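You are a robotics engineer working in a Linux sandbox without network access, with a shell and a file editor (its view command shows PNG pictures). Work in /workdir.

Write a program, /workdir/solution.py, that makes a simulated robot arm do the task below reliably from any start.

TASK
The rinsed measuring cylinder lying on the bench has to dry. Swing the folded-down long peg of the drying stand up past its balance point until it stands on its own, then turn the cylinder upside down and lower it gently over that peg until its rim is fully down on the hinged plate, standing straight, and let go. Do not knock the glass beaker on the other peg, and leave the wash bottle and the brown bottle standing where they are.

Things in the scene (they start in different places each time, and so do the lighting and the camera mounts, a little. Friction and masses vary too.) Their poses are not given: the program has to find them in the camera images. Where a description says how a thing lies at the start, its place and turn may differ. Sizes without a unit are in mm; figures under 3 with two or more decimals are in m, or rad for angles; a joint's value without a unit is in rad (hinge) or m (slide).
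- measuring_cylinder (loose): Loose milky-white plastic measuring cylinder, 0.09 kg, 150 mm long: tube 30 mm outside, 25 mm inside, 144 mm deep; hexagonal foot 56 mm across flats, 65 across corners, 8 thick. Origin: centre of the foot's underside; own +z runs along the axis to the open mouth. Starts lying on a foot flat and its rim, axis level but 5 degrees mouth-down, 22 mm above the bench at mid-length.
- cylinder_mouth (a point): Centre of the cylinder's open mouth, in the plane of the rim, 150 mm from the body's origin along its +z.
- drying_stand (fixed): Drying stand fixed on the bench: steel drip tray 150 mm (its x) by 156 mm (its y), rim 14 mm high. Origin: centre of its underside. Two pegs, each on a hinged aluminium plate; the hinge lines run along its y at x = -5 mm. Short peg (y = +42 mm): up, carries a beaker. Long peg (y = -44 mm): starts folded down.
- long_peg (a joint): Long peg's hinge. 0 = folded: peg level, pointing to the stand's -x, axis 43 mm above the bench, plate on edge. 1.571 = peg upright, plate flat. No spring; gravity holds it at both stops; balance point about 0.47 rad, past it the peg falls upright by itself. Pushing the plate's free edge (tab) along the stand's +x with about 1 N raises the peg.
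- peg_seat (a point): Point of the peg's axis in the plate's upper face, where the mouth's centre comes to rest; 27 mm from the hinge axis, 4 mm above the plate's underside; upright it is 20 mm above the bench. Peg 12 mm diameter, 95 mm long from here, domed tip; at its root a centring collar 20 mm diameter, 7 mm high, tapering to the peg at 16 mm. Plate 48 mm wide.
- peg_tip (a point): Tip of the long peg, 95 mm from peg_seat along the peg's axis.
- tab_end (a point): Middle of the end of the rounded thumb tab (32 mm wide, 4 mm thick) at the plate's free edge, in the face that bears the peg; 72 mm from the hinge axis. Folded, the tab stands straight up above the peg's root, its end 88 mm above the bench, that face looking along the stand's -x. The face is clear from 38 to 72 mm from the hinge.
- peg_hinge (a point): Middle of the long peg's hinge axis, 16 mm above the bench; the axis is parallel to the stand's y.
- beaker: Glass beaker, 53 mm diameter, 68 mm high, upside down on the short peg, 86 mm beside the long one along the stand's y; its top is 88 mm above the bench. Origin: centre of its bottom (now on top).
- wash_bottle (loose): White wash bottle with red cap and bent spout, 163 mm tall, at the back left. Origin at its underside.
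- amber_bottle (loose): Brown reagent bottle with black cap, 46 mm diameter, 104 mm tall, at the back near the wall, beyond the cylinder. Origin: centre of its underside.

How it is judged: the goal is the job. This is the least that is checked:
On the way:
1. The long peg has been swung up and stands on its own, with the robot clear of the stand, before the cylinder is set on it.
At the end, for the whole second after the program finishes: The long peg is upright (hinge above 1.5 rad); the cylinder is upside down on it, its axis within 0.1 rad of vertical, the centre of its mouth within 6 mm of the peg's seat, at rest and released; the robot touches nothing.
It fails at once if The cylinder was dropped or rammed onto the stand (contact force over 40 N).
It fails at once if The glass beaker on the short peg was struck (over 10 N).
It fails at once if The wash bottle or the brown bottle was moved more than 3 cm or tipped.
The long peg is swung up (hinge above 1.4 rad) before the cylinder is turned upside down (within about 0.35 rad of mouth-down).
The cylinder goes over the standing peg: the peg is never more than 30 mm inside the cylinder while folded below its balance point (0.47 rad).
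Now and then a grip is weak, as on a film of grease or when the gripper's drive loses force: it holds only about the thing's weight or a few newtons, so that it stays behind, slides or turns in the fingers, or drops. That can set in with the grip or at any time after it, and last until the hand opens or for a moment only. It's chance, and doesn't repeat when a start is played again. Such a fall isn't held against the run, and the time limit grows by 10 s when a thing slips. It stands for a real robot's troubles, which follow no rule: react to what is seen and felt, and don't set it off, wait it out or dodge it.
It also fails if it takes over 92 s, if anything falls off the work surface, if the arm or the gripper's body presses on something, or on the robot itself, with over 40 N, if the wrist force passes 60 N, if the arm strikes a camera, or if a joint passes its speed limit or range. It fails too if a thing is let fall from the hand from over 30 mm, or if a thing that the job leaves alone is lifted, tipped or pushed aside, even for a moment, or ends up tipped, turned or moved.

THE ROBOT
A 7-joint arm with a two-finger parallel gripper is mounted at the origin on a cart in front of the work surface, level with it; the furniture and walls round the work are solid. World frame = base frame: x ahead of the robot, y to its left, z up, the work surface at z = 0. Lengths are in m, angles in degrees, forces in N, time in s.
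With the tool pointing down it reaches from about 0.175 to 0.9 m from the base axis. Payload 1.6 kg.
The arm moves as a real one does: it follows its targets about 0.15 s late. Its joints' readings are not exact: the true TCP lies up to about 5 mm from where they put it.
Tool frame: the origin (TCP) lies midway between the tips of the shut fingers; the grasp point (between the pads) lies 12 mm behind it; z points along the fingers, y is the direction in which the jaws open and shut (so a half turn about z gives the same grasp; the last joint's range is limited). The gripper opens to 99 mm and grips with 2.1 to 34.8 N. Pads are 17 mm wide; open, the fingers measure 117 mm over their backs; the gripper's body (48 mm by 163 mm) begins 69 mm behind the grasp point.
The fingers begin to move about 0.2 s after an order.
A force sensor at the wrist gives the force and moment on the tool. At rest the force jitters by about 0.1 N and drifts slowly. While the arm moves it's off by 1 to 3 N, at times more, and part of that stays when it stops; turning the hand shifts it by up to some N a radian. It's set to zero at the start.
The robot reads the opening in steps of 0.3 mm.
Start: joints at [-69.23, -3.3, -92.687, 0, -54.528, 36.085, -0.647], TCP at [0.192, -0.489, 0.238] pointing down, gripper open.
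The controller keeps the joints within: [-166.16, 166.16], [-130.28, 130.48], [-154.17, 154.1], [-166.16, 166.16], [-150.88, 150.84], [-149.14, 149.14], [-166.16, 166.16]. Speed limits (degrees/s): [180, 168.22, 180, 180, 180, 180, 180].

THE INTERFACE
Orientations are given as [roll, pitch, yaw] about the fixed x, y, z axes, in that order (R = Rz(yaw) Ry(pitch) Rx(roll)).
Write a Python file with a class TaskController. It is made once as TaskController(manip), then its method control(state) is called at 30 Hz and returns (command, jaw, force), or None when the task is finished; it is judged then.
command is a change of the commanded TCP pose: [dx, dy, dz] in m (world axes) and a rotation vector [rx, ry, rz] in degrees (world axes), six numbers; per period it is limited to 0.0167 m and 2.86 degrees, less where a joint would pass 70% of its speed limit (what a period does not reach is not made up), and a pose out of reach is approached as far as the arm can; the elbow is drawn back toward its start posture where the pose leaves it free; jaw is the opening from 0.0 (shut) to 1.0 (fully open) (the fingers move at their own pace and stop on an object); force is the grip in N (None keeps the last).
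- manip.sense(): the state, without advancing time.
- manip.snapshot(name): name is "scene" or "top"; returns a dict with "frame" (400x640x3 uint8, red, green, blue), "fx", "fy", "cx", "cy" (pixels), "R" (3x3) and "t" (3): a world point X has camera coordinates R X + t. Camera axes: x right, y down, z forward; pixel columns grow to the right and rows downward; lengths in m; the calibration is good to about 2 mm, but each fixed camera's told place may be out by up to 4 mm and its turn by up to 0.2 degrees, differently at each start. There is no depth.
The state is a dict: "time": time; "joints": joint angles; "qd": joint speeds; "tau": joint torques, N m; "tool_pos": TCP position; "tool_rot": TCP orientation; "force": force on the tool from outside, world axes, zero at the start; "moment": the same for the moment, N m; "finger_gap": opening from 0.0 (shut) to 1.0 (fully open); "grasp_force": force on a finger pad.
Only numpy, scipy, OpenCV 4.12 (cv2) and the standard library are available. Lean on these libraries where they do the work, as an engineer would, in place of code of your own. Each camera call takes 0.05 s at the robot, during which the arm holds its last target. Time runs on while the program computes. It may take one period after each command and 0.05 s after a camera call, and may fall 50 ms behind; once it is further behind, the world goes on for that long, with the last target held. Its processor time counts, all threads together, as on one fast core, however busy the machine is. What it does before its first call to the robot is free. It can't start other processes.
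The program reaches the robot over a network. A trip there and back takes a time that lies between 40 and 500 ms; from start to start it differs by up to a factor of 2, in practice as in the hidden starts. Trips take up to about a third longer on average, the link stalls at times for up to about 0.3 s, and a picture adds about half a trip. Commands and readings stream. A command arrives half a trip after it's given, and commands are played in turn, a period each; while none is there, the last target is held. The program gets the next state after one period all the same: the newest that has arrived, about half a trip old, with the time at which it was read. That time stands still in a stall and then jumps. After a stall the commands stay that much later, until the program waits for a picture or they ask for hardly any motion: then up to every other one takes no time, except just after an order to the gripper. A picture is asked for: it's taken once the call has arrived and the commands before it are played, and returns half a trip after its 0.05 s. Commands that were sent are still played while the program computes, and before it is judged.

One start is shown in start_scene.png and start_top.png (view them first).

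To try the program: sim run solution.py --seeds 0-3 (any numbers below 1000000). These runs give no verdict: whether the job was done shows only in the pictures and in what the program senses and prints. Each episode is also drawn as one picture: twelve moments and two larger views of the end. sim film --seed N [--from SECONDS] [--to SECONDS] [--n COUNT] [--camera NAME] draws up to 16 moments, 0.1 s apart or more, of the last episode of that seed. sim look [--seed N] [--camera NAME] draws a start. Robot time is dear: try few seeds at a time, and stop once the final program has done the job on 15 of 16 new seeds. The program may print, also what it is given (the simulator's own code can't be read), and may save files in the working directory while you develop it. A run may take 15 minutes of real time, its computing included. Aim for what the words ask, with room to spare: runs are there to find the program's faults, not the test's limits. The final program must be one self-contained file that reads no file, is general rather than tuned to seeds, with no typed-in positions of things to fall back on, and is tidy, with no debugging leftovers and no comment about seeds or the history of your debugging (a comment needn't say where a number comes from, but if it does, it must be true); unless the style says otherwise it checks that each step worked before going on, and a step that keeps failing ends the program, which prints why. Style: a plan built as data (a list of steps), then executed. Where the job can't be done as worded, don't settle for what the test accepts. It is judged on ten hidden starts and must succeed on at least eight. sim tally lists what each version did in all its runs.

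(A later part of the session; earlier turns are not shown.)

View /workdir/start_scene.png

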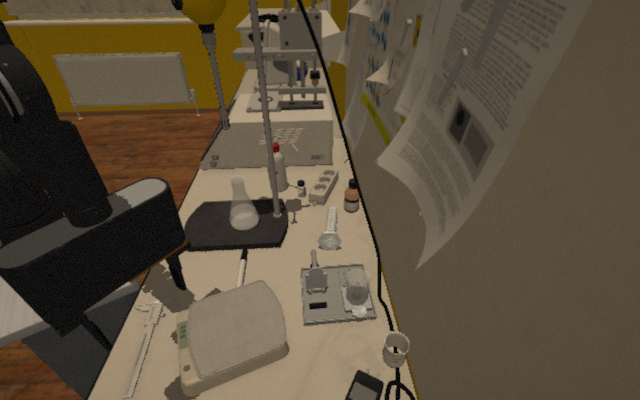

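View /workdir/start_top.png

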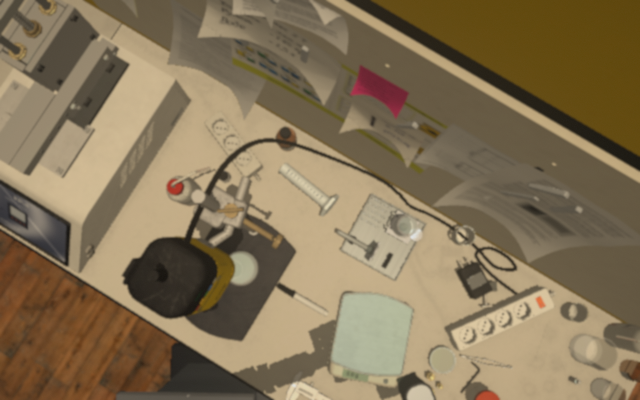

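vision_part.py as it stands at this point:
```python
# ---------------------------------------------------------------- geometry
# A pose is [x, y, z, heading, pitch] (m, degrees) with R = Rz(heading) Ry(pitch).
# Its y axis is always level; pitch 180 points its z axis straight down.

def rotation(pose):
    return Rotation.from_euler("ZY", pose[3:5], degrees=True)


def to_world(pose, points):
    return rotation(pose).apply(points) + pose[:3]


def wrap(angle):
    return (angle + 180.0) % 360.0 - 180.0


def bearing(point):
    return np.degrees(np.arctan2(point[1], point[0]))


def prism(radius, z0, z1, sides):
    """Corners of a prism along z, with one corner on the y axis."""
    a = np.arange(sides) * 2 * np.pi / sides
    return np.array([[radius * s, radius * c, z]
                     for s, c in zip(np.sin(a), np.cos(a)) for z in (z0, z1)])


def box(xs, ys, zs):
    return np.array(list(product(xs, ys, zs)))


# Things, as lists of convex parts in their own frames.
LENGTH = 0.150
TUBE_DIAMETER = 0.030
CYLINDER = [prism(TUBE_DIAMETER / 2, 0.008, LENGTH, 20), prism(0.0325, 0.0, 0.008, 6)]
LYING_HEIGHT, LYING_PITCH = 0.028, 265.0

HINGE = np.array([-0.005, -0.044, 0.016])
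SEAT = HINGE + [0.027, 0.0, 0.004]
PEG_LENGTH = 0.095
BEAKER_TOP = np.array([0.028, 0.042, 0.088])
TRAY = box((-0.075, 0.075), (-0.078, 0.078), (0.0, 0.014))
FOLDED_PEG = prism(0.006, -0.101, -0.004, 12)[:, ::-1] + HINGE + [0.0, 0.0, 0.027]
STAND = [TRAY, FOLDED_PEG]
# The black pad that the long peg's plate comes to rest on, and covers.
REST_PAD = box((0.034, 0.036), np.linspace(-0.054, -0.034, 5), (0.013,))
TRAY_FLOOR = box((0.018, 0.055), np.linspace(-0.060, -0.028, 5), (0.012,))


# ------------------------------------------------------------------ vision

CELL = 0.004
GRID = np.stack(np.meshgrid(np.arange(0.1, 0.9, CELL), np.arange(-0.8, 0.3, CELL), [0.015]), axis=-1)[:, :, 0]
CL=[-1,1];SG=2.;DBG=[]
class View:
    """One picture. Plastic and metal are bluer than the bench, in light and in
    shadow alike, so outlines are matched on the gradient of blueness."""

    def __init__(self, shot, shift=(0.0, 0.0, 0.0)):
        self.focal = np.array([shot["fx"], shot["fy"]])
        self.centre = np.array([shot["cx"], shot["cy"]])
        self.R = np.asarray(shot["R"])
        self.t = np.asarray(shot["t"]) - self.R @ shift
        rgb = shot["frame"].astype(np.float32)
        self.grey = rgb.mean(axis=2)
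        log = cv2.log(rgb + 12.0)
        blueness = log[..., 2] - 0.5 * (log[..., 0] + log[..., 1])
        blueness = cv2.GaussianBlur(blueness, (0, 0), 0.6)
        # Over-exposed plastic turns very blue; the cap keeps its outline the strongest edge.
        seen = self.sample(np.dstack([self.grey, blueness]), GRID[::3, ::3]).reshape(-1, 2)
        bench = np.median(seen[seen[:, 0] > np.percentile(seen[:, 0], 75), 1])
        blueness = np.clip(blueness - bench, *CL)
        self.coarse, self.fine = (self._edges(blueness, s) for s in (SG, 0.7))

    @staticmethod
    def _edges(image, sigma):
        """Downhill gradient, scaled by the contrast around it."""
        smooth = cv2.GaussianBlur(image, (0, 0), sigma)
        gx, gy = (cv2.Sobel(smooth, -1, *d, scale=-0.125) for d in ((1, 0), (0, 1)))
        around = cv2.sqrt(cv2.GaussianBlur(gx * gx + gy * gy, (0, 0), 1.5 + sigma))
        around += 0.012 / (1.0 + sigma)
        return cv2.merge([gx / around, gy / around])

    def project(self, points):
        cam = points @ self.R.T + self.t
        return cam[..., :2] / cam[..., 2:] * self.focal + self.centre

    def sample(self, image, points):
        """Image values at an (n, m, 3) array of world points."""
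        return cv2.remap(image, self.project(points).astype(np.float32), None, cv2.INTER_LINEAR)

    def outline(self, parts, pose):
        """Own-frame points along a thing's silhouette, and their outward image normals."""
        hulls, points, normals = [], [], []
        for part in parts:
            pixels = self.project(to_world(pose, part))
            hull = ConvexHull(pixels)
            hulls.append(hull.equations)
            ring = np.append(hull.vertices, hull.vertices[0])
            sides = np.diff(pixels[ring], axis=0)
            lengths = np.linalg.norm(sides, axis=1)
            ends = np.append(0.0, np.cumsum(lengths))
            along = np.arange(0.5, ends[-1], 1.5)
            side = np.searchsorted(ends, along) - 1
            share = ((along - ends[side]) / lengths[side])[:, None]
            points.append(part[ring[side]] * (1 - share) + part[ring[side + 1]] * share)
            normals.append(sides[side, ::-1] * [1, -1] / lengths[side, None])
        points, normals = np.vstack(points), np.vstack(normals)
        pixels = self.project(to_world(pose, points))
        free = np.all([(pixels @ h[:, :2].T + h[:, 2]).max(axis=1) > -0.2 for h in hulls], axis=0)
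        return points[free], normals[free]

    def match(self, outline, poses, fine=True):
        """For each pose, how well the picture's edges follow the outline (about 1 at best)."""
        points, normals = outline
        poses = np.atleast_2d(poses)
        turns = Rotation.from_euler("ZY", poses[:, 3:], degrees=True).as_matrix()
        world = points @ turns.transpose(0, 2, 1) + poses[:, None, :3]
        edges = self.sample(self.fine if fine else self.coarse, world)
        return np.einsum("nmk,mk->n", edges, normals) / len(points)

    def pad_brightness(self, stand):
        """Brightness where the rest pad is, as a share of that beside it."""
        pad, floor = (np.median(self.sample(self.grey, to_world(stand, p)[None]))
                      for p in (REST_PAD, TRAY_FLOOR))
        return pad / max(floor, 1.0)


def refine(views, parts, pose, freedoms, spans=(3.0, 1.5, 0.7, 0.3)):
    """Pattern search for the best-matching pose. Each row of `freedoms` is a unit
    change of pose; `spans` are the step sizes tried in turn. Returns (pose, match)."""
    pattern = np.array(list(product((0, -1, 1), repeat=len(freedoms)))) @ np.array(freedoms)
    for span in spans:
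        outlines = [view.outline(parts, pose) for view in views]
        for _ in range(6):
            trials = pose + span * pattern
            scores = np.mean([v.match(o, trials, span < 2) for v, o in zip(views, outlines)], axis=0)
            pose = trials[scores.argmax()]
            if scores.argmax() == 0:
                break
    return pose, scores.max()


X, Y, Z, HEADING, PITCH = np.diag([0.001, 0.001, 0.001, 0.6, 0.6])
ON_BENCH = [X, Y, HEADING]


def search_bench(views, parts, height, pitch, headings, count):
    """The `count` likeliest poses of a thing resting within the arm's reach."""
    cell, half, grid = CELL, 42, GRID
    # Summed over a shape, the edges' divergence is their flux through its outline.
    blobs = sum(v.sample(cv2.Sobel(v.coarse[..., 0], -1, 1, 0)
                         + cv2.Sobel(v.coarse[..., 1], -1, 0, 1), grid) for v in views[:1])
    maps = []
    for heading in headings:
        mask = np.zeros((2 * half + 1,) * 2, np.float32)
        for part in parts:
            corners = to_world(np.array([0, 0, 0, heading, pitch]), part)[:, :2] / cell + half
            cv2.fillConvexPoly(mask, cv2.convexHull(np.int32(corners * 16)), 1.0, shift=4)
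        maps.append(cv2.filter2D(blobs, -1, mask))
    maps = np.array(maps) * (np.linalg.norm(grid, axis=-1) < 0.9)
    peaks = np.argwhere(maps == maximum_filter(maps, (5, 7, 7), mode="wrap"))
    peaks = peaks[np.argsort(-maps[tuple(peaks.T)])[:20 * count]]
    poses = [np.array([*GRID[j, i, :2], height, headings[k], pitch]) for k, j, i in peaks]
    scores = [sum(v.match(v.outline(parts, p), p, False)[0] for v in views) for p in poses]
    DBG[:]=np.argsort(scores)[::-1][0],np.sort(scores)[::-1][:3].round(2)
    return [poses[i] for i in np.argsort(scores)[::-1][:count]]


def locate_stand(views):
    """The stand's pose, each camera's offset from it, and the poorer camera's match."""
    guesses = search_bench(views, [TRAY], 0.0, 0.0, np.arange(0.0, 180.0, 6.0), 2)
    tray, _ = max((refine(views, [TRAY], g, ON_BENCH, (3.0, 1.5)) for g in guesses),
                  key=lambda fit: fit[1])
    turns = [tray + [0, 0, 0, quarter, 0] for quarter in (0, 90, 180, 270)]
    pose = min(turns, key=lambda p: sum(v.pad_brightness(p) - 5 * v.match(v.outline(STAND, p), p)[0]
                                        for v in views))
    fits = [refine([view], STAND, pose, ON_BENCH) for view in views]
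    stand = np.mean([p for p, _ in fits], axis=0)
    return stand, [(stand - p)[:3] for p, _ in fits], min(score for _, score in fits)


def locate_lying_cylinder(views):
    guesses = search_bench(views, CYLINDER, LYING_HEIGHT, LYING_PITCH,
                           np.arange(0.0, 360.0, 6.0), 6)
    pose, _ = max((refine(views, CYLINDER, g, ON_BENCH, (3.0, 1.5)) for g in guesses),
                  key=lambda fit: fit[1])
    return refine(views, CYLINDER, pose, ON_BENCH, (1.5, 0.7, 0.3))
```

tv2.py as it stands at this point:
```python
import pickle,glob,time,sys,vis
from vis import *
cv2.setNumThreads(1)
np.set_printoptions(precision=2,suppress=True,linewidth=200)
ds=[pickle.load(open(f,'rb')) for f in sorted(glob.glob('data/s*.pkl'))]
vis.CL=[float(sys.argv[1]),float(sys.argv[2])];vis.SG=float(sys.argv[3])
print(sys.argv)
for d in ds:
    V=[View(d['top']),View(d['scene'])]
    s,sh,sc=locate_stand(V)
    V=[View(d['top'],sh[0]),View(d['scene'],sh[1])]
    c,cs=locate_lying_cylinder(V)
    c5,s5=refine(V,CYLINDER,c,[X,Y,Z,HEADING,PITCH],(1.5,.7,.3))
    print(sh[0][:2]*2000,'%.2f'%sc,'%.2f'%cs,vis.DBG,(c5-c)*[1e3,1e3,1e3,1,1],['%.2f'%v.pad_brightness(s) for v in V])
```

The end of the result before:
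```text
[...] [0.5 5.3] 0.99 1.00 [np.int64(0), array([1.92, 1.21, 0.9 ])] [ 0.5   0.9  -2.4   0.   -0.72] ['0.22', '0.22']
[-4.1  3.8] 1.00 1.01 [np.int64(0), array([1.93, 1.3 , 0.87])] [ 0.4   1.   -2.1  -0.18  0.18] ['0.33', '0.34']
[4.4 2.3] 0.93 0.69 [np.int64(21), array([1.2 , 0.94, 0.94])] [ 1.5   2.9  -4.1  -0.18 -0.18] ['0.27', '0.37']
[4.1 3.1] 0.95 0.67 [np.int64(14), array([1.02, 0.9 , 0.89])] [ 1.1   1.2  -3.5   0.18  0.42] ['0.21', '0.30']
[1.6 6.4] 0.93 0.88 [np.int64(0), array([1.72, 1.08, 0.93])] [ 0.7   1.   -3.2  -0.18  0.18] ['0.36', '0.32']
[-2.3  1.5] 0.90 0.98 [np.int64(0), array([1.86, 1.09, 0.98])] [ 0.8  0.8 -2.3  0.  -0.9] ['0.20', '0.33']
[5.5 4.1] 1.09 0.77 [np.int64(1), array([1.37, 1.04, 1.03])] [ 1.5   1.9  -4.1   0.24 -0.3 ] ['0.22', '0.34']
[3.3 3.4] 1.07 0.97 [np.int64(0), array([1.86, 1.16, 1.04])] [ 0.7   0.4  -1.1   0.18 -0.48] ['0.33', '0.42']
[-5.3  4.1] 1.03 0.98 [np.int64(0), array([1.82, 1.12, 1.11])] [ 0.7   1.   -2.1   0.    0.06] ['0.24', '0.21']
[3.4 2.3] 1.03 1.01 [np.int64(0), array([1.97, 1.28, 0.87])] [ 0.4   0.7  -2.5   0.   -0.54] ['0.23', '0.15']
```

```bash
cd /workdir; sed -i 's/blueness = log\[..., 2\] - 0.5 \* (log\[..., 0\] + log\[..., 1\])/blueness = log[..., 2] - W * log[..., 0] - (1 - W) * log[..., 1]/' vision_part.py; cat head_part.py vision_part.py > vis.py; sed -i 's/^print(sys.argv)/vis.W=float(sys.argv[4]);print(sys.argv)/' tv2.py
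i=0; for a in "-.06 .07 1.5 0" "-.04 .055 1.5 0" "-.06 .07 1.5 .2" "-1 1 1.5 0"; do i=$((i+1)); OMP_NUM_THREADS=1 python3 tv2.py $a > o$i.txt & done; wait; cat o?.txt
```

```text
['tv2.py', '-.06', '.07', '1.5', '0']
[-2.2  2.3] 0.94 0.89 [np.int64(0), array([1.79, 1.  , 0.82])] [ 0.    0.6   0.   -0.18 -1.02] ['0.23', '0.37']
[ 4.8 -4.7] 0.97 0.91 [np.int64(0), array([1.8 , 1.09, 0.83])] [ 0.3   0.6  -1.4   0.   -0.42] ['0.23', '0.21']
[0.  4.9] 0.98 0.88 [np.int64(0), array([1.69, 1.07, 0.83])] [ 0.7   1.   -2.2   0.   -0.84] ['0.22', '0.22']
[-4.1  3.4] 0.94 0.90 [np.int64(0), array([1.71, 1.16, 0.84])] [ 0.4  0.7 -1.4  0.   0. ] ['0.33', '0.32']
[3.4 0.7] 0.93 0.78 [np.int64(0), array([1.38, 1.02, 0.91])] [ 0.   0.3 -1.1  0.   0. ] ['0.22', '0.35']
[3.6 1.4] 0.99 0.88 [np.int64(0), array([1.56, 1.09, 1.01])] [ 0.4   0.7  -1.9  -0.18 -0.18] ['0.20', '0.18']
[1.8 5.6] 0.97 0.85 [np.int64(0), array([1.65, 1.04, 0.85])] [ 0.4   0.7  -1.9   0.    0.18] ['0.36', '0.32']
[-2.3  1.8] 0.83 0.91 [np.int64(0), array([1.7 , 0.96, 0.88])] [ 0.4   0.8  -2.3  -0.24 -0.66] ['0.21', '0.33']
[4.8 2.9] 0.96 0.92 [np.int64(0), array([1.76, 1.06, 0.91])] [ 0.7   0.4  -1.9   0.   -0.42] ['0.22', '0.31']
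[3. 3.] 0.95 0.85 [np.int64(0), array([1.65, 1.03, 0.91])] [ 0.3   0.3  -0.6   0.   -0.42] ['0.33', '0.41']
[-5.4  3.7] 0.93 0.92 [np.int64(0), array([1.69, 1.12, 1.04])] [ 0.    0.3  -0.7   0.    0.06] ['0.24', '0.20']
[3.1 1.9] 0.95 0.89 [np.int64(0), array([1.74, 1.13, 0.88])] [ 0.    0.3  -1.8   0.   -0.48] ['0.23', '0.15']
['tv2.py', '-.04', '.055', '1.5', '0']
[-2.2  2. ] 0.87 0.89 [np.int64(0), array([1.76, 0.95, 0.73])] [ 0.    0.    0.    0.   -0.48] ['0.23', '0.36']
[ 4.5 -4.9] 0.90 0.90 [np.int64(0), array([1.74, 1.03, 0.82])] [ 0.4   0.4  -0.8   0.   -0.48] ['0.24', '0.20']
[0.  4.8] 0.91 0.87 [np.int64(0), array([1.64, 1.05, 0.84])] [ 0.8   1.1  -1.9   0.   -0.72] ['0.23', '0.22']
[-4.2  3.4] 0.85 0.87 [np.int64(0), array([1.75, 1.08, 0.78])] [ 0.4   0.4  -1.5   0.    0.18] ['0.32', '0.32']
[3.1 0.3] 0.84 0.78 [np.int64(0), array([1.51, 0.99, 0.85])] [ 0.   0.  -0.4  0.   0.6] ['0.21', '0.35']
[3.3 1.4] 0.88 0.89 [np.int64(0), array([1.49, 1.04, 0.98])] [ 0.4   0.7  -1.9  -0.18 -0.18] ['0.21', '0.18']
[1.8 5.3] 0.87 0.86 [np.int64(0), array([1.61, 1.01, 0.79])] [ 0.3   0.   -1.1   0.    0.18] ['0.35', '0.32']
[-2.6  1.2] 0.83 0.90 [np.int64(0), array([1.61, 1.05, 0.84])] [ 0.4  0.7 -1.5  0.  -0.3] ['0.20', '0.33']
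[4.8 2.6] 0.84 0.91 [np.int64(0), array([1.69, 1.01, 0.85])] [ 0.4   0.4  -1.5   0.    0.18] ['0.22', '0.31']
[2.9 2.9] 0.87 0.85 [np.int64(0), array([1.63, 1.  , 0.84])] [ 0.    0.    0.    0.   -0.42] ['0.33', '0.41']
[-5.6  3.3] 0.87 0.89 [np.int64(0), array([1.57, 1.04, 0.97])] [-0.3  -0.3   0.    0.    0.36] ['0.24', '0.20']
[2.7 1.5] 0.87 0.89 [np.int64(0), array([1.69, 1.08, 0.84])] [ 0.4   0.3  -1.4   0.06 -0.3 ] ['0.23', '0.15']
['tv2.py', '-.06', '.07', '1.5', '.2']
[-2.2  2.3] 0.96 0.95 [np.int64(0), array([1.9 , 1.04, 0.81])] [ 0.    0.3  -0.3  -0.18 -0.66] ['0.23', '0.37']
[ 4.5 -4.9] 0.99 0.97 [np.int64(0), array([1.89, 1.12, 0.9 ])] [ 0.3   0.6  -1.    0.   -0.48] ['0.23', '0.20']
[0.1 4.9] 0.98 0.94 [np.int64(0), array([1.78, 1.11, 0.84])] [ 0.4   0.7  -1.9   0.   -0.66] ['0.22', '0.22']
[-4.2  3.4] 0.95 0.95 [np.int64(0), array([1.91, 1.19, 0.85])] [ 0.4   0.4  -1.5   0.    0.18] ['0.32', '0.32']
[3.4 1.1] 0.94 0.77 [np.int64(2), array([1.36, 1.07, 0.93])] [ 0.7   0.4  -1.9   0.18  0.  ] ['0.23', '0.36']
[3.8 2. ] 1.00 0.84 [np.int64(0), array([1.53, 1.06, 0.94])] [ 0.4   0.7  -2.2  -0.18 -0.18] ['0.20', '0.22']
[1.8 5.7] 0.97 0.88 [np.int64(0), array([1.69, 1.06, 0.82])] [ 0.4   0.7  -1.9   0.    0.24] ['0.36', '0.32']
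[-2.6  1.5] 0.87 0.96 [np.int64(0), array([1.75, 1.14, 0.91])] [ 0.4   0.7  -1.6   0.   -0.66] ['0.20', '0.33']
[4.8 3.1] 0.99 0.90 [np.int64(0), array([1.69, 1.08, 0.91])] [ 0.4   0.7  -2.2   0.    0.18] ['0.22', '0.32']
[3. 3.] 0.95 0.91 [np.int64(0), array([1.76, 1.08, 0.91])] [ 0.3   0.3  -0.6   0.   -0.42] ['0.33', '0.41']
[-5.7  3.6] 0.95 0.96 [np.int64(0), array([1.73, 1.12, 1.08])] [ 0.    0.   -0.4   0.    0.24] ['0.24', '0.20']
[3.  1.8] 0.96 0.95 [np.int64(0), array([1.83, 1.18, 0.91])] [ 0.    0.3  -1.8   0.   -0.48] ['0.23', '0.15']
['tv2.py', '-1', '1', '1.5', '0']
[-1.9  2.6] 0.94 0.88 [np.int64(0), array([1.78, 1.  , 0.81])] [ 0.    0.6  -0.3  -0.18 -0.9 ] ['0.23', '0.36']
[ 4.9 -4.4] 0.98 0.91 [np.int64(0), array([1.8 , 1.09, 0.92])] [ 0.4   1.   -1.8  -0.18 -0.66] ['0.24', '0.22']
[0.5 5.3] 0.98 0.88 [np.int64(0), array([1.68, 1.08, 0.9 ])] [ 0.8  1.1 -2.3  0.  -0.9] ['0.23', '0.22']
[-4.1  3.8] 0.94 0.87 [np.int64(0), array([1.7 , 1.13, 0.83])] [ 0.5   1.1  -1.5  -0.18 -0.06] ['0.33', '0.34']
[4.1 1.5] 1.01 0.71 [np.int64(6), array([1.39, 0.98, 0.96])] [ 1.4   2.1  -3.2   0.18 -0.24] ['0.23', '0.37']
[3.7 2. ] 1.05 0.77 [np.int64(2), array([1.55, 1.06, 0.94])] [ 0.8   1.2  -2.7  -0.06  0.  ] ['0.20', '0.22']
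[1.9 6. ] 0.99 0.81 [np.int64(0), array([1.59, 1.01, 0.92])] [ 0.7   0.7  -2.5   0.18 -0.18] ['0.36', '0.32']
[-2.3  1.5] 0.83 0.87 [np.int64(0), array([1.55, 0.97, 0.94])] [ 0.5   0.8  -2.6  -0.18 -0.48] ['0.20', '0.33']
[4.9 3.7] 1.08 0.79 [np.int64(0), array([1.49, 1.07, 1.05])] [ 1.2   1.6  -3.1   0.18 -0.66] ['0.22', '0.32']
[3.  3.7] 1.00 0.84 [np.int64(0), array([1.61, 1.03, 1.03])] [ 0.4   0.4  -1.2   0.   -0.24] ['0.33', '0.42']
[-5.3  4. ] 0.93 0.89 [np.int64(0), array([1.7 , 1.09, 1.02])] [ 0.4   0.7  -1.4   0.    0.18] ['0.24', '0.21']
[3.4 2.5] 0.96 0.88 [np.int64(0), array([1.74, 1.13, 0.86])] [ 0.4   0.4  -2.2   0.18 -0.48] ['0.23', '0.16']
```

```bash
cd /workdir; cat > ik.py <<'E'
import numpy as np,pickle
from scipy.spatial.transform import Rotation as Ro
np.set_printoptions(precision=0,suppress=True,linewidth=200)
ax=np.array([[0,0,1],[0,1,0],[0,-1,0],[0,0,1],[0,-1,0],[0,1,0],[0,0,1]],float)
off=np.array([[0,.0135,.279],[0,0,.3605],[0,0,.2339],[0,-.0075,.2339],[0,0,.1323],[0,0,.1492],[0,0,.1492]])
q0=np.radians([-69.23,-3.3,-92.687,0,-54.528,36.085,-.647]); lim=np.radians([166,130,154,166,150.8,149,166])
def fk(q):
    R=np.eye(3);p=np.zeros(3);P=[];A=[]
    for i in range(7):
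        P.append(p);A.append(R@ax[i]);R=R@Ro.from_rotvec(ax[i]*q[i]).as_matrix();p=p+R@off[i]
    P=np.array(P);A=np.array(A);return p,R,np.vstack([np.cross(A,p-P).T,A.T]),P,A
def step(q,p,R,k):
    for it in range(2):
        a,B,J,_,_=fk(q);e=np.r_[p-a,Ro.from_matrix(R@B.T).as_rotvec()];Ji=J.T@np.linalg.inv(J@J.T+1e-5*np.eye(6))
        q=np.clip(q+Ji@e+(k if it==0 else 0)*(np.eye(7)-Ji@J)@(q0-q),-lim,lim)
    return q
rod=np.array([[.545,-.125,z,.008] for z in np.arange(0,.8,.02)]+[[.43,-.07,z,.012 if z<.53 else .055] for z in np.arange(.3,.8,.02)]+[[.49,-.24,.7,.02]])
cab=np.array([[.625,-.174,.546],[.679,-.213,.376],[.684,-.259,.298],[.68,-.326,.203],[.668,-.405,.098]]);cab=np.vstack([np.linspace(a,b,6) for a,b in zip(cab,cab[1:])]);cab=np.c_[cab,np.full(len(cab),.004)]
def spheres(q):
    p,R,J,P,A=fk(q);S=[np.c_[np.linspace(P[2],P[4],12),np.full(12,.045)],np.c_[np.linspace(P[4]-A[4]*.03,P[4]+A[4]*.03,3),np.full(3,.055)],np.c_[np.linspace(P[5],P[5]-A[5]*.05,3),np.full(3,.05)],np.c_[np.linspace(P[5],p-R[:,2]*.15,4),np.full(4,.03)]]
    for d in(.1,.135):S.append(np.c_[np.linspace(p-R[:,2]*d-R[:,1]*.06,p-R[:,2]*d+R[:,1]*.06,5),np.full(5,.028)])
    return np.vstack(S)
def clear(q):
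    S=spheres(q);f=lambda O:(np.linalg.norm(S[:,None,:3]-O[:,:3],axis=2)-S[:,3:]-O[:,3]).min()
    return np.array([f(rod),f(cab),(.8-S[:,:2]@[.863,-.505]-S[:,3]).min(),(S[:,2]-S[:,3]).min()])*1000
def path(W,k=.03,q=q0):
    for a,b in zip(W,W[1:]):
        c=[];qq=[]
        for u in np.r_[np.linspace(0,1,60),np.ones(10)]:
            w=np.array(a)*(1-u)+np.array(b)*u;q=step(q,w[:3],Ro.from_euler('ZY',w[3:],degrees=True).as_matrix(),k);c.append(clear(q));qq.append(q)
        print('  ',np.degrees(q),'rod,cable,wall,z',np.min(c,0),'maxstep',np.degrees(np.abs(np.diff(qq,axis=0)).max()).round(1))
if __name__=='__main__':
    log,_=pickle.load(open('data/kin.pkl','rb'))
    for k in(.01,.03,.1):
        q=q0
        for i,(st,p,R) in enumerate(log[:330]):
            q=step(q,p,R,k)
            if i in(92,188,268):print(k,np.degrees(q),st['joints'])
    S=[.192,-.489,.238,-68.6,180]
    for g,h in(((.555,-.228),-156),((.645,-.25),-117),((.63,-.225),-122),((.62,-.3),-137)):
      for lean in (30,):
        print(g,h,lean)
        path([S,[*g,.13,h,180+lean],[*g,.013,h,180+lean],[*g,.06,h,180+lean],[.55,-.32,.2,-32,95+lean],[.5,-.42,.22,-40,95+lean],[.5,-.42,.11,-40,95+lean]])
    for h in(-30,60,130):
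        print(h);g=(.56,-.28);lean=10 if h<100 else 30
        path([S,[*g,.13,h,180+lean],[*g,.013,h,180+lean],[*g,.06,h,180+lean],[.55,-.32,.2,-32,95+lean],[.5,-.42,.22,-40,95+lean],[.5,-.42,.11,-40,95+lean]])
E
python3 ik.py
```

```text
0.01 [-41.   1. -88.   0. -53.  38.  -1.] [-41.   1. -88.  -0. -53.  38.  -1.]
0.01 [-37.   8. -84.  -0. -50.  38. -92.] [-37.   8. -84.  -0. -50.  38. -92.]
0.01 [ -49.   13.  -86.   29.  -51.   39. -106.] [ -49.   12.  -86.   29.  -51.   39. -106.]
0.03 [-41.   1. -88.   0. -53.  38.  -1.] [-41.   1. -88.  -0. -53.  38.  -1.]
0.03 [-37.   8. -84.  -0. -50.  38. -92.] [-37.   8. -84.  -0. -50.  38. -92.]
0.03 [ -49.   13.  -85.   29.  -52.   38. -106.] [ -49.   12.  -86.   29.  -51.   39. -106.]
0.1 [-41.   1. -88.   0. -53.  38.  -1.] [-41.   1. -88.  -0. -53.  38.  -1.]
0.1 [-37.   8. -84.  -0. -50.  38. -92.] [-37.   8. -84.  -0. -50.  38. -92.]
0.1 [ -49.   13.  -85.   29.  -52.   38. -106.] [ -49.   12.  -86.   29.  -51.   39. -106.]
(0.555, -0.228) -156 30
   [ -41.   -0. -108.   31.  -46.   17.  103.] rod,cable,wall,z [ 55. 115. 158. 189.] maxstep 2.3
   [ -41.   10. -112.   36.  -41.   10.   93.] rod,cable,wall,z [ 55. 115. 158.  72.] maxstep 0.2
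   [ -41.    5. -111.   33.  -44.   12.   98.] rod,cable,wall,z [ 55. 120. 158.  72.] maxstep 0.1
   [ -28.  -23. -130.  -11.  -33.  -15.   13.] rod,cable,wall,z [-78.  39. 104. 119.] maxstep 13.8
   [ -41.  -22. -128.    4.  -29.  -10.   -4.] rod,cable,wall,z [ 57. 146. 199. 229.] maxstep 0.4
   [ -43.  -13. -138.   85.   -2.   -0.  -87.] rod,cable,wall,z [100. 171. 199. 139.] maxstep 12.4
(0.645, -0.25) -117 30
   [-38.  27. -77.  30. -44.  39.  74.] rod,cable,wall,z [ 99. -20.  25. 189.] maxstep 1.8
   [-38.  35. -80.  31. -41.  34.  68.] rod,cable,wall,z [ 98. -26.  25.  72.] maxstep 0.2
   [-38.  31. -79.  30. -43.  36.  71.] rod,cable,wall,z [100. -20.  25.  72.] maxstep 0.1
   [ -28.  -23. -131.  -10.  -31.  -13.   12.] rod,cable,wall,z [-70. -26.  24. 119.] maxstep 9.7
   [ -41.  -22. -128.    4.  -29.  -10.   -4.] rod,cable,wall,z [ 60. 146. 199. 229.] maxstep 0.4
   [ -43.  -13. -138.   85.   -2.   -0.  -87.] rod,cable,wall,z [100. 171. 199. 139.] maxstep 12.4
(0.63, -0.225) -122 30
   [-37.  21. -84.  30. -45.  35.  78.] rod,cable,wall,z [ 75.  -2.  56. 189.] maxstep 1.8
   [-37.  29. -87.  32. -41.  29.  72.] rod,cable,wall,z [75. -2. 56. 72.] maxstep 0.2
   [-37.  26. -86.  31. -43.  31.  74.] rod,cable,wall,z [75. 11. 56. 72.] maxstep 0.1
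   [ -28.  -23. -131.  -10.  -31.  -13.   12.] rod,cable,wall,z [-74.  -5.  51. 119.] maxstep 10.4
   [ -41.  -22. -128.    4.  -29.  -10.   -4.] rod,cable,wall,z [ 60. 146. 199. 229.] maxstep 0.4
   [ -43.  -13. -138.   85.   -2.   -0.  -87.] rod,cable,wall,z [100. 171. 199. 139.] maxstep 12.4
(0.62, -0.3) -137 30
   [-43.  20. -85.  31. -43.  32.  86.] rod,cable,wall,z [129.  41.  42. 189.] maxstep 2.0
   [-43.  29. -88.  33. -39.  26.  79.] rod,cable,wall,z [129.  15.  42.  72.] maxstep 0.2
   [-43.  25. -87.  32. -41.  28.  82.] rod,cable,wall,z [129.  15.  42.  72.] maxstep 0.1
   [ -28.  -23. -131.  -11.  -31.  -14.   12.] rod,cable,wall,z [-66.  -7.  33. 119.] maxstep 11.4
   [ -41.  -22. -128.    4.  -29.  -10.   -4.] rod,cable,wall,z [ 59. 146. 199. 229.] maxstep 0.4
   [ -43.  -13. -138.   85.   -2.   -0.  -87.] rod,cable,wall,z [100. 171. 199. 139.] maxstep 12.4
-30
   [-27.  23. -76.   0. -47.  43.   3.] rod,cable,wall,z [ 28.  43.  71. 200.] maxstep 0.8
   [-27.  30. -81.   0. -43.  36.   2.] rod,cable,wall,z [27. 36. 71. 83.] maxstep 0.1
   [-27.  27. -79.   0. -45.  39.   3.] rod,cable,wall,z [27. 36. 71. 83.] maxstep 0.1
   [ -32.  -23. -153. -166.  -25.   -1.  166.] rod,cable,wall,z [  2.  46.  71. 130.] maxstep 64.2
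   [ -46.  -24. -151. -166.  -24.   -4.  166.] rod,cable,wall,z [ 63. 176. 229. 190.] maxstep 0.2
   [ -44.   -4. -150. -166.  -26.   12.  166.] rod,cable,wall,z [139. 223. 229.  96.] maxstep 0.4
60
   [-21.  16. -85. -10. -45.  35. -79.] rod,cable,wall,z [-20.  27.  87. 200.] maxstep 1.4
   [-21.  23. -90. -11. -40.  28. -77.] rod,cable,wall,z [-20.  27.  87.  83.] maxstep 0.1
   [-21.  20. -89. -10. -42.  31. -78.] rod,cable,wall,z [-19.  36.  87.  83.] maxstep 0.1
   [ -32.  -23. -153.  166.  -26.   -1. -166.] rod,cable,wall,z [-19.  34.  86. 130.] maxstep 13.9
   [ -45.  -22. -150.  166.  -25.   -2. -166.] rod,cable,wall,z [ 35. 167. 213. 188.] maxstep 0.2
   [ -44.   -3. -148.  166.  -26.   14. -166.] rod,cable,wall,z [112. 179. 213.  99.] maxstep 0.4
130
   [ -17.   -4. -113.  -22.  -38.   10. -136.] rod,cable,wall,z [-67.  99. 158. 189.] maxstep 3.8
   [ -17.    6. -117.  -29.  -32.    3. -126.] rod,cable,wall,z [-46. 111. 174.  72.] maxstep 0.2
   [ -17.    1. -116.  -25.  -35.    5. -130.] rod,cable,wall,z [-43. 139. 174.  72.] maxstep 0.1
   [ -28.  -22. -130.  -11.  -35.  -17.   13.] rod,cable,wall,z [-45.  32.  82. 119.] maxstep 26.3
   [ -41.  -22. -128.    4.  -30.  -11.   -4.] rod,cable,wall,z [ 54. 146. 199. 229.] maxstep 0.4
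   [ -43.  -13. -138.   85.   -2.   -0.  -87.] rod,cable,wall,z [100. 171. 199. 139.] maxstep 12.4
```

```bash
cd /workdir; cat > ik2.py <<'E'
from ik import *
from scipy.spatial.transform import Slerp
def path(W,k=.02,q=q0):
    for a,b in zip(W,W[1:]):
        c=[];qq=[];S=Slerp([0,1],Ro.from_euler('ZY',[a[3:],b[3:]],degrees=True))
        for u in np.r_[np.linspace(0,1,50),np.ones(15)]:
            w=np.array(a)*(1-u)+np.array(b)*u;q=step(q,w[:3],S(u).as_matrix(),k);c.append(clear(q));qq.append(q)
        print('  ',np.degrees(q),'rod,cable,wall,z',np.min(c,0),'maxstep %.1f'%np.degrees(np.abs(np.diff(qq,axis=0)).max()), 'smin %.3f'%np.linalg.svd(fk(q)[2])[1][-1])
S=[.192,-.489,.238,-68.6,180]
if __name__=='__main__':
  for g,h,st,pg in(((.555,-.228),-156,(.6,-.33),(.487,-.44)),((.645,-.25),-117,(.565,-.26),(.475,-.385)),((.62,-.3),-137,(.56,-.32),(.475,-.45))):
    for lean,o in ((20,30),(25,30),(30,35)):
        print(g,h,lean,o); g=np.array(g); b=lambda p:np.degrees(np.arctan2(p[1],p[0]))+o
        path([S,[*g*.88,.11,h,180+lean],[*g,.06,h,180+lean],[*g,.013,h,180+lean],[*g,.05,h,180+lean],[*st,.14,b(st),95+lean],[*st,.24,b(st),95+lean],[*pg,.22,b(pg),95+lean],[*pg,.11,b(pg),95+lean]])
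E
python3 ik2.py
```

```text
(0.555, -0.228) -156 20 30
   [ -36.   -7. -113.   19.  -49.   16.  113.] rod,cable,wall,z [ 57. 173. 220. 176.] maxstep 2.5 smin 0.248
   [ -34.    7. -105.   20.  -43.   16.  113.] rod,cable,wall,z [ 41. 108. 149. 126.] maxstep 0.3 smin 0.250
   [ -34.   11. -107.   21.  -40.   13.  110.] rod,cable,wall,z [ 41. 108. 149.  79.] maxstep 0.1 smin 0.250
   [ -34.    8. -106.   20.  -42.   15.  112.] rod,cable,wall,z [ 41. 110. 149.  79.] maxstep 0.1 smin 0.250
   [ -55.    2. -127.   89.  -28.   21. -121.] rod,cable,wall,z [ 20.  90. 133. 107.] maxstep 11.7 smin 0.189
   [ -56.   -7. -123.   77.  -36.   16. -104.] rod,cable,wall,z [115. 135. 133. 154.] maxstep 0.4 smin 0.208
   [ -71.  -10. -128.   79.  -35.   17. -107.] rod,cable,wall,z [115. 143. 133. 234.] maxstep 0.3 smin 0.196
   [ -71.    3. -130.   91.  -33.   18. -127.] rod,cable,wall,z [237. 230. 197. 124.] maxstep 0.4 smin 0.181
[ 1. -0.] -156 25 30
   [ -40.   -8. -116.   25.  -49.   14.  106.] rod,cable,wall,z [ 81. 180. 225. 173.] maxstep 2.3 smin 0.245
   [ -38.    6. -108.   27.  -43.   13.  105.] rod,cable,wall,z [ 49. 114. 154. 123.] maxstep 0.3 smin 0.249
   [ -38.   10. -109.   28.  -41.   11.  102.] rod,cable,wall,z [ 48. 114. 154.  76.] maxstep 0.1 smin 0.248
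   [ -38.    7. -108.   27.  -43.   13.  105.] rod,cable,wall,z [ 48. 116. 154.  76.] maxstep 0.1 smin 0.249
   [ -54.    1. -124.   80.  -30.   16. -111.] rod,cable,wall,z [ 48.  90. 130. 108.] maxstep 7.6 smin 0.188
   [ -55.   -8. -120.   68.  -36.   14.  -95.] rod,cable,wall,z [114. 132. 130. 162.] maxstep 0.4 smin 0.214
   [ -69.  -11. -125.   70.  -36.   15.  -98.] rod,cable,wall,z [115. 139. 130. 242.] maxstep 0.3 smin 0.203
   [ -69.    1. -128.   83.  -32.   15. -118.] rod,cable,wall,z [235. 227. 193. 132.] maxstep 0.4 smin 0.178
[ 1. -0.] -156 30 35
   [ -44.   -9. -118.   32.  -50.   13.   99.] rod,cable,wall,z [ 90. 186. 230. 169.] maxstep 2.2 smin 0.242
   [ -41.    5. -111.   33.  -44.   12.   98.] rod,cable,wall,z [ 55. 120. 158. 119.] maxstep 0.3 smin 0.248
   [ -41.   10. -112.   36.  -41.    9.   93.] rod,cable,wall,z [ 55. 120. 158.  72.] maxstep 0.1 smin 0.245
   [ -41.    6. -111.   34.  -43.   11.   97.] rod,cable,wall,z [ 55. 122. 158.  72.] maxstep 0.1 smin 0.248
   [ -54.    4. -118.   68.  -35.   15. -104.] rod,cable,wall,z [ 55.  92. 118. 105.] maxstep 5.5 smin 0.221
   [ -54.   -4. -113.   60.  -40.   16.  -89.] rod,cable,wall,z [122. 126. 118. 169.] maxstep 0.3 smin 0.244
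   [ -69.   -8. -118.   61.  -39.   17.  -93.] rod,cable,wall,z [122. 140. 118. 249.] maxstep 0.3 smin 0.237
   [ -69.    3. -122.   71.  -35.   15. -109.] rod,cable,wall,z [243. 229. 181. 139.] maxstep 0.4 smin 0.207
(0.645, -0.25) -117 20 30
   [-35.  15. -91.  20. -47.  31.  78.] rod,cable,wall,z [ 73.  50. 108. 176.] maxstep 1.8 smin 0.242
   [-33.  29. -79.  21. -41.  34.  78.] rod,cable,wall,z [ 66. -14.  27. 126.] maxstep 0.3 smin 0.224
   [-33.  32. -80.  21. -40.  31.  77.] rod,cable,wall,z [ 66. -14.  27.  79.] maxstep 0.1 smin 0.225
   [-33.  30. -79.  21. -41.  33.  78.] rod,cable,wall,z [66. -8. 27. 79.] maxstep 0.1 smin 0.224
   [ -56.   -7. -135.   86.  -33.   20. -121.] rod,cable,wall,z [ 36.  -8.  27. 116.] maxstep 7.3 smin 0.171
   [ -57.  -18. -132.   75.  -39.   17. -103.] rod,cable,wall,z [ 77. 166. 192. 154.] maxstep 0.4 smin 0.191
   [ -72.  -18. -134.   76.  -37.   19. -106.] rod,cable,wall,z [ 77. 174. 192. 234.] maxstep 0.3 smin 0.182
   [ -71.   -4. -137.   89.  -34.   20. -127.] rod,cable,wall,z [203. 252. 230. 124.] maxstep 0.4 smin 0.166
[ 1. -0.] -117 25 30
   [-38.  16. -91.  25. -47.  32.  74.] rod,cable,wall,z [ 81.  54. 108. 173.] maxstep 1.8 smin 0.241
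   [-35.  30. -79.  25. -42.  35.  74.] rod,cable,wall,z [ 80. -17.  26. 123.] maxstep 0.3 smin 0.224
   [-35.  33. -80.  26. -40.  32.  73.] rod,cable,wall,z [ 83. -17.  26.  76.] maxstep 0.1 smin 0.225
   [-35.  31. -79.  26. -42.  34.  74.] rod,cable,wall,z [ 83. -14.  26.  76.] maxstep 0.1 smin 0.224
   [ -54.   -8. -133.   78.  -34.   16. -112.] rod,cable,wall,z [ 41. -14.  26. 113.] maxstep 6.0 smin 0.174
   [ -55.  -18. -128.   67.  -39.   16.  -94.] rod,cable,wall,z [ 74. 162. 189. 162.] maxstep 0.4 smin 0.202
   [ -69.  -19. -131.   68.  -37.   17.  -97.] rod,cable,wall,z [ 74. 171. 189. 242.] maxstep 0.3 smin 0.192
   [ -69.   -6. -135.   81.  -33.   17. -117.] rod,cable,wall,z [201. 248. 227. 132.] maxstep 0.5 smin 0.166
[ 1. -0.] -117 30 35
   [-40.  17. -91.  29. -48.  33.  70.] rod,cable,wall,z [ 88.  57. 107. 169.] maxstep 1.8 smin 0.241
   [-38.  31. -79.  30. -43.  36.  71.] rod,cable,wall,z [ 88. -20.  25. 119.] maxstep 0.3 smin 0.223
   [-38.  35. -80.  31. -41.  34.  68.] rod,cable,wall,z [100. -20.  25.  72.] maxstep 0.1 smin 0.224
   [-38.  32. -79.  30. -42.  35.  70.] rod,cable,wall,z [101. -13.  25.  72.] maxstep 0.1 smin 0.223
   [ -54.   -6. -126.   67.  -38.   15. -105.] rod,cable,wall,z [ 49. -15.  25. 109.] maxstep 5.0 smin 0.206
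   [ -54.  -14. -122.   59.  -42.   18.  -90.] rod,cable,wall,z [ 79. 151. 176. 169.] maxstep 0.3 smin 0.232
   [ -69.  -15. -125.   60.  -40.   19.  -93.] rod,cable,wall,z [ 79. 165. 176. 249.] maxstep 0.3 smin 0.222
   [ -69.   -4. -129.   70.  -35.   17. -110.] rod,cable,wall,z [208. 248. 214. 139.] maxstep 0.4 smin 0.194
(0.62, -0.3) -137 20 30
   [-39.  10. -96.  21. -46.  26.  92.] rod,cable,wall,z [ 99.  87. 120. 176.] maxstep 2.1 smin 0.246
   [-37.  24. -85.  21. -40.  28.  92.] rod,cable,wall,z [ 97.   8.  38. 126.] maxstep 0.3 smin 0.233
   [-37.  28. -86.  22. -38.  26.  90.] rod,cable,wall,z [97.  5. 38. 79.] maxstep 0.1 smin 0.234
   [-37.  25. -85.  21. -40.  28.  92.] rod,cable,wall,z [98.  5. 38. 79.] maxstep 0.1 smin 0.233
   [ -59.   -3. -132.   87.  -31.   20. -121.] rod,cable,wall,z [ 60.   6.  38. 116.] maxstep 8.4 smin 0.178
   [ -60.  -14. -129.   76.  -37.   17. -103.] rod,cable,wall,z [119. 175. 175. 154.] maxstep 0.4 smin 0.198
   [ -73.  -11. -128.   78.  -35.   18. -107.] rod,cable,wall,z [119. 182. 175. 234.] maxstep 0.3 smin 0.195
   [ -73.    3. -131.   91.  -33.   18. -127.] rod,cable,wall,z [249. 240. 204. 124.] maxstep 0.4 smin 0.180
[ 1. -0.] -137 25 30
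   [-43.  10. -97.  26. -46.  26.  86.] rod,cable,wall,z [107.  92. 122. 173.] maxstep 2.1 smin 0.247
   [-40.  25. -86.  27. -41.  28.  87.] rod,cable,wall,z [107.  12.  40. 123.] maxstep 0.3 smin 0.234
   [-40.  28. -87.  28. -39.  25.  85.] rod,cable,wall,z [115.  11.  40.  76.] maxstep 0.1 smin 0.234
   [-40.  25. -87.  27. -40.  27.  86.] rod,cable,wall,z [115.  11.  40.  76.] maxstep 0.1 smin 0.234
   [ -58.   -5. -130.   79.  -33.   16. -112.] rod,cable,wall,z [ 85.  11.  40. 113.] maxstep 6.5 smin 0.180
   [ -58.  -14. -125.   67.  -37.   15.  -94.] rod,cable,wall,z [117. 172. 171. 162.] maxstep 0.4 smin 0.207
   [ -71.  -12. -125.   70.  -35.   16.  -98.] rod,cable,wall,z [118. 179. 171. 242.] maxstep 0.3 smin 0.203
   [ -71.    1. -129.   83.  -32.   15. -118.] rod,cable,wall,z [248. 237. 200. 132.] maxstep 0.4 smin 0.178
[ 1. -0.] -137 30 35
   [-46.  11. -98.  32. -47.  26.  81.] rod,cable,wall,z [114.  96. 125. 169.] maxstep 2.0 smin 0.247
   [-43.  25. -87.  32. -41.  27.  82.] rod,cable,wall,z [114.  17.  42. 119.] maxstep 0.3 smin 0.234
   [-43.  29. -88.  33. -40.  25.  79.] rod,cable,wall,z [129.  15.  42.  72.] maxstep 0.1 smin 0.235
   [-43.  26. -88.  33. -41.  27.  81.] rod,cable,wall,z [129.  15.  42.  72.] maxstep 0.1 smin 0.234
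   [ -58.   -2. -123.   68.  -37.   15. -105.] rod,cable,wall,z [103.  16.  42. 109.] maxstep 5.1 smin 0.212
   [ -58.  -11. -118.   59.  -41.   17.  -90.] rod,cable,wall,z [124. 165. 159. 169.] maxstep 0.3 smin 0.239
   [ -70.   -8. -119.   61.  -38.   18.  -93.] rod,cable,wall,z [124. 178. 159. 249.] maxstep 0.3 smin 0.236
   [ -71.    2. -123.   71.  -35.   15. -109.] rod,cable,wall,z [255. 239. 188. 139.] maxstep 0.4 smin 0.207
```

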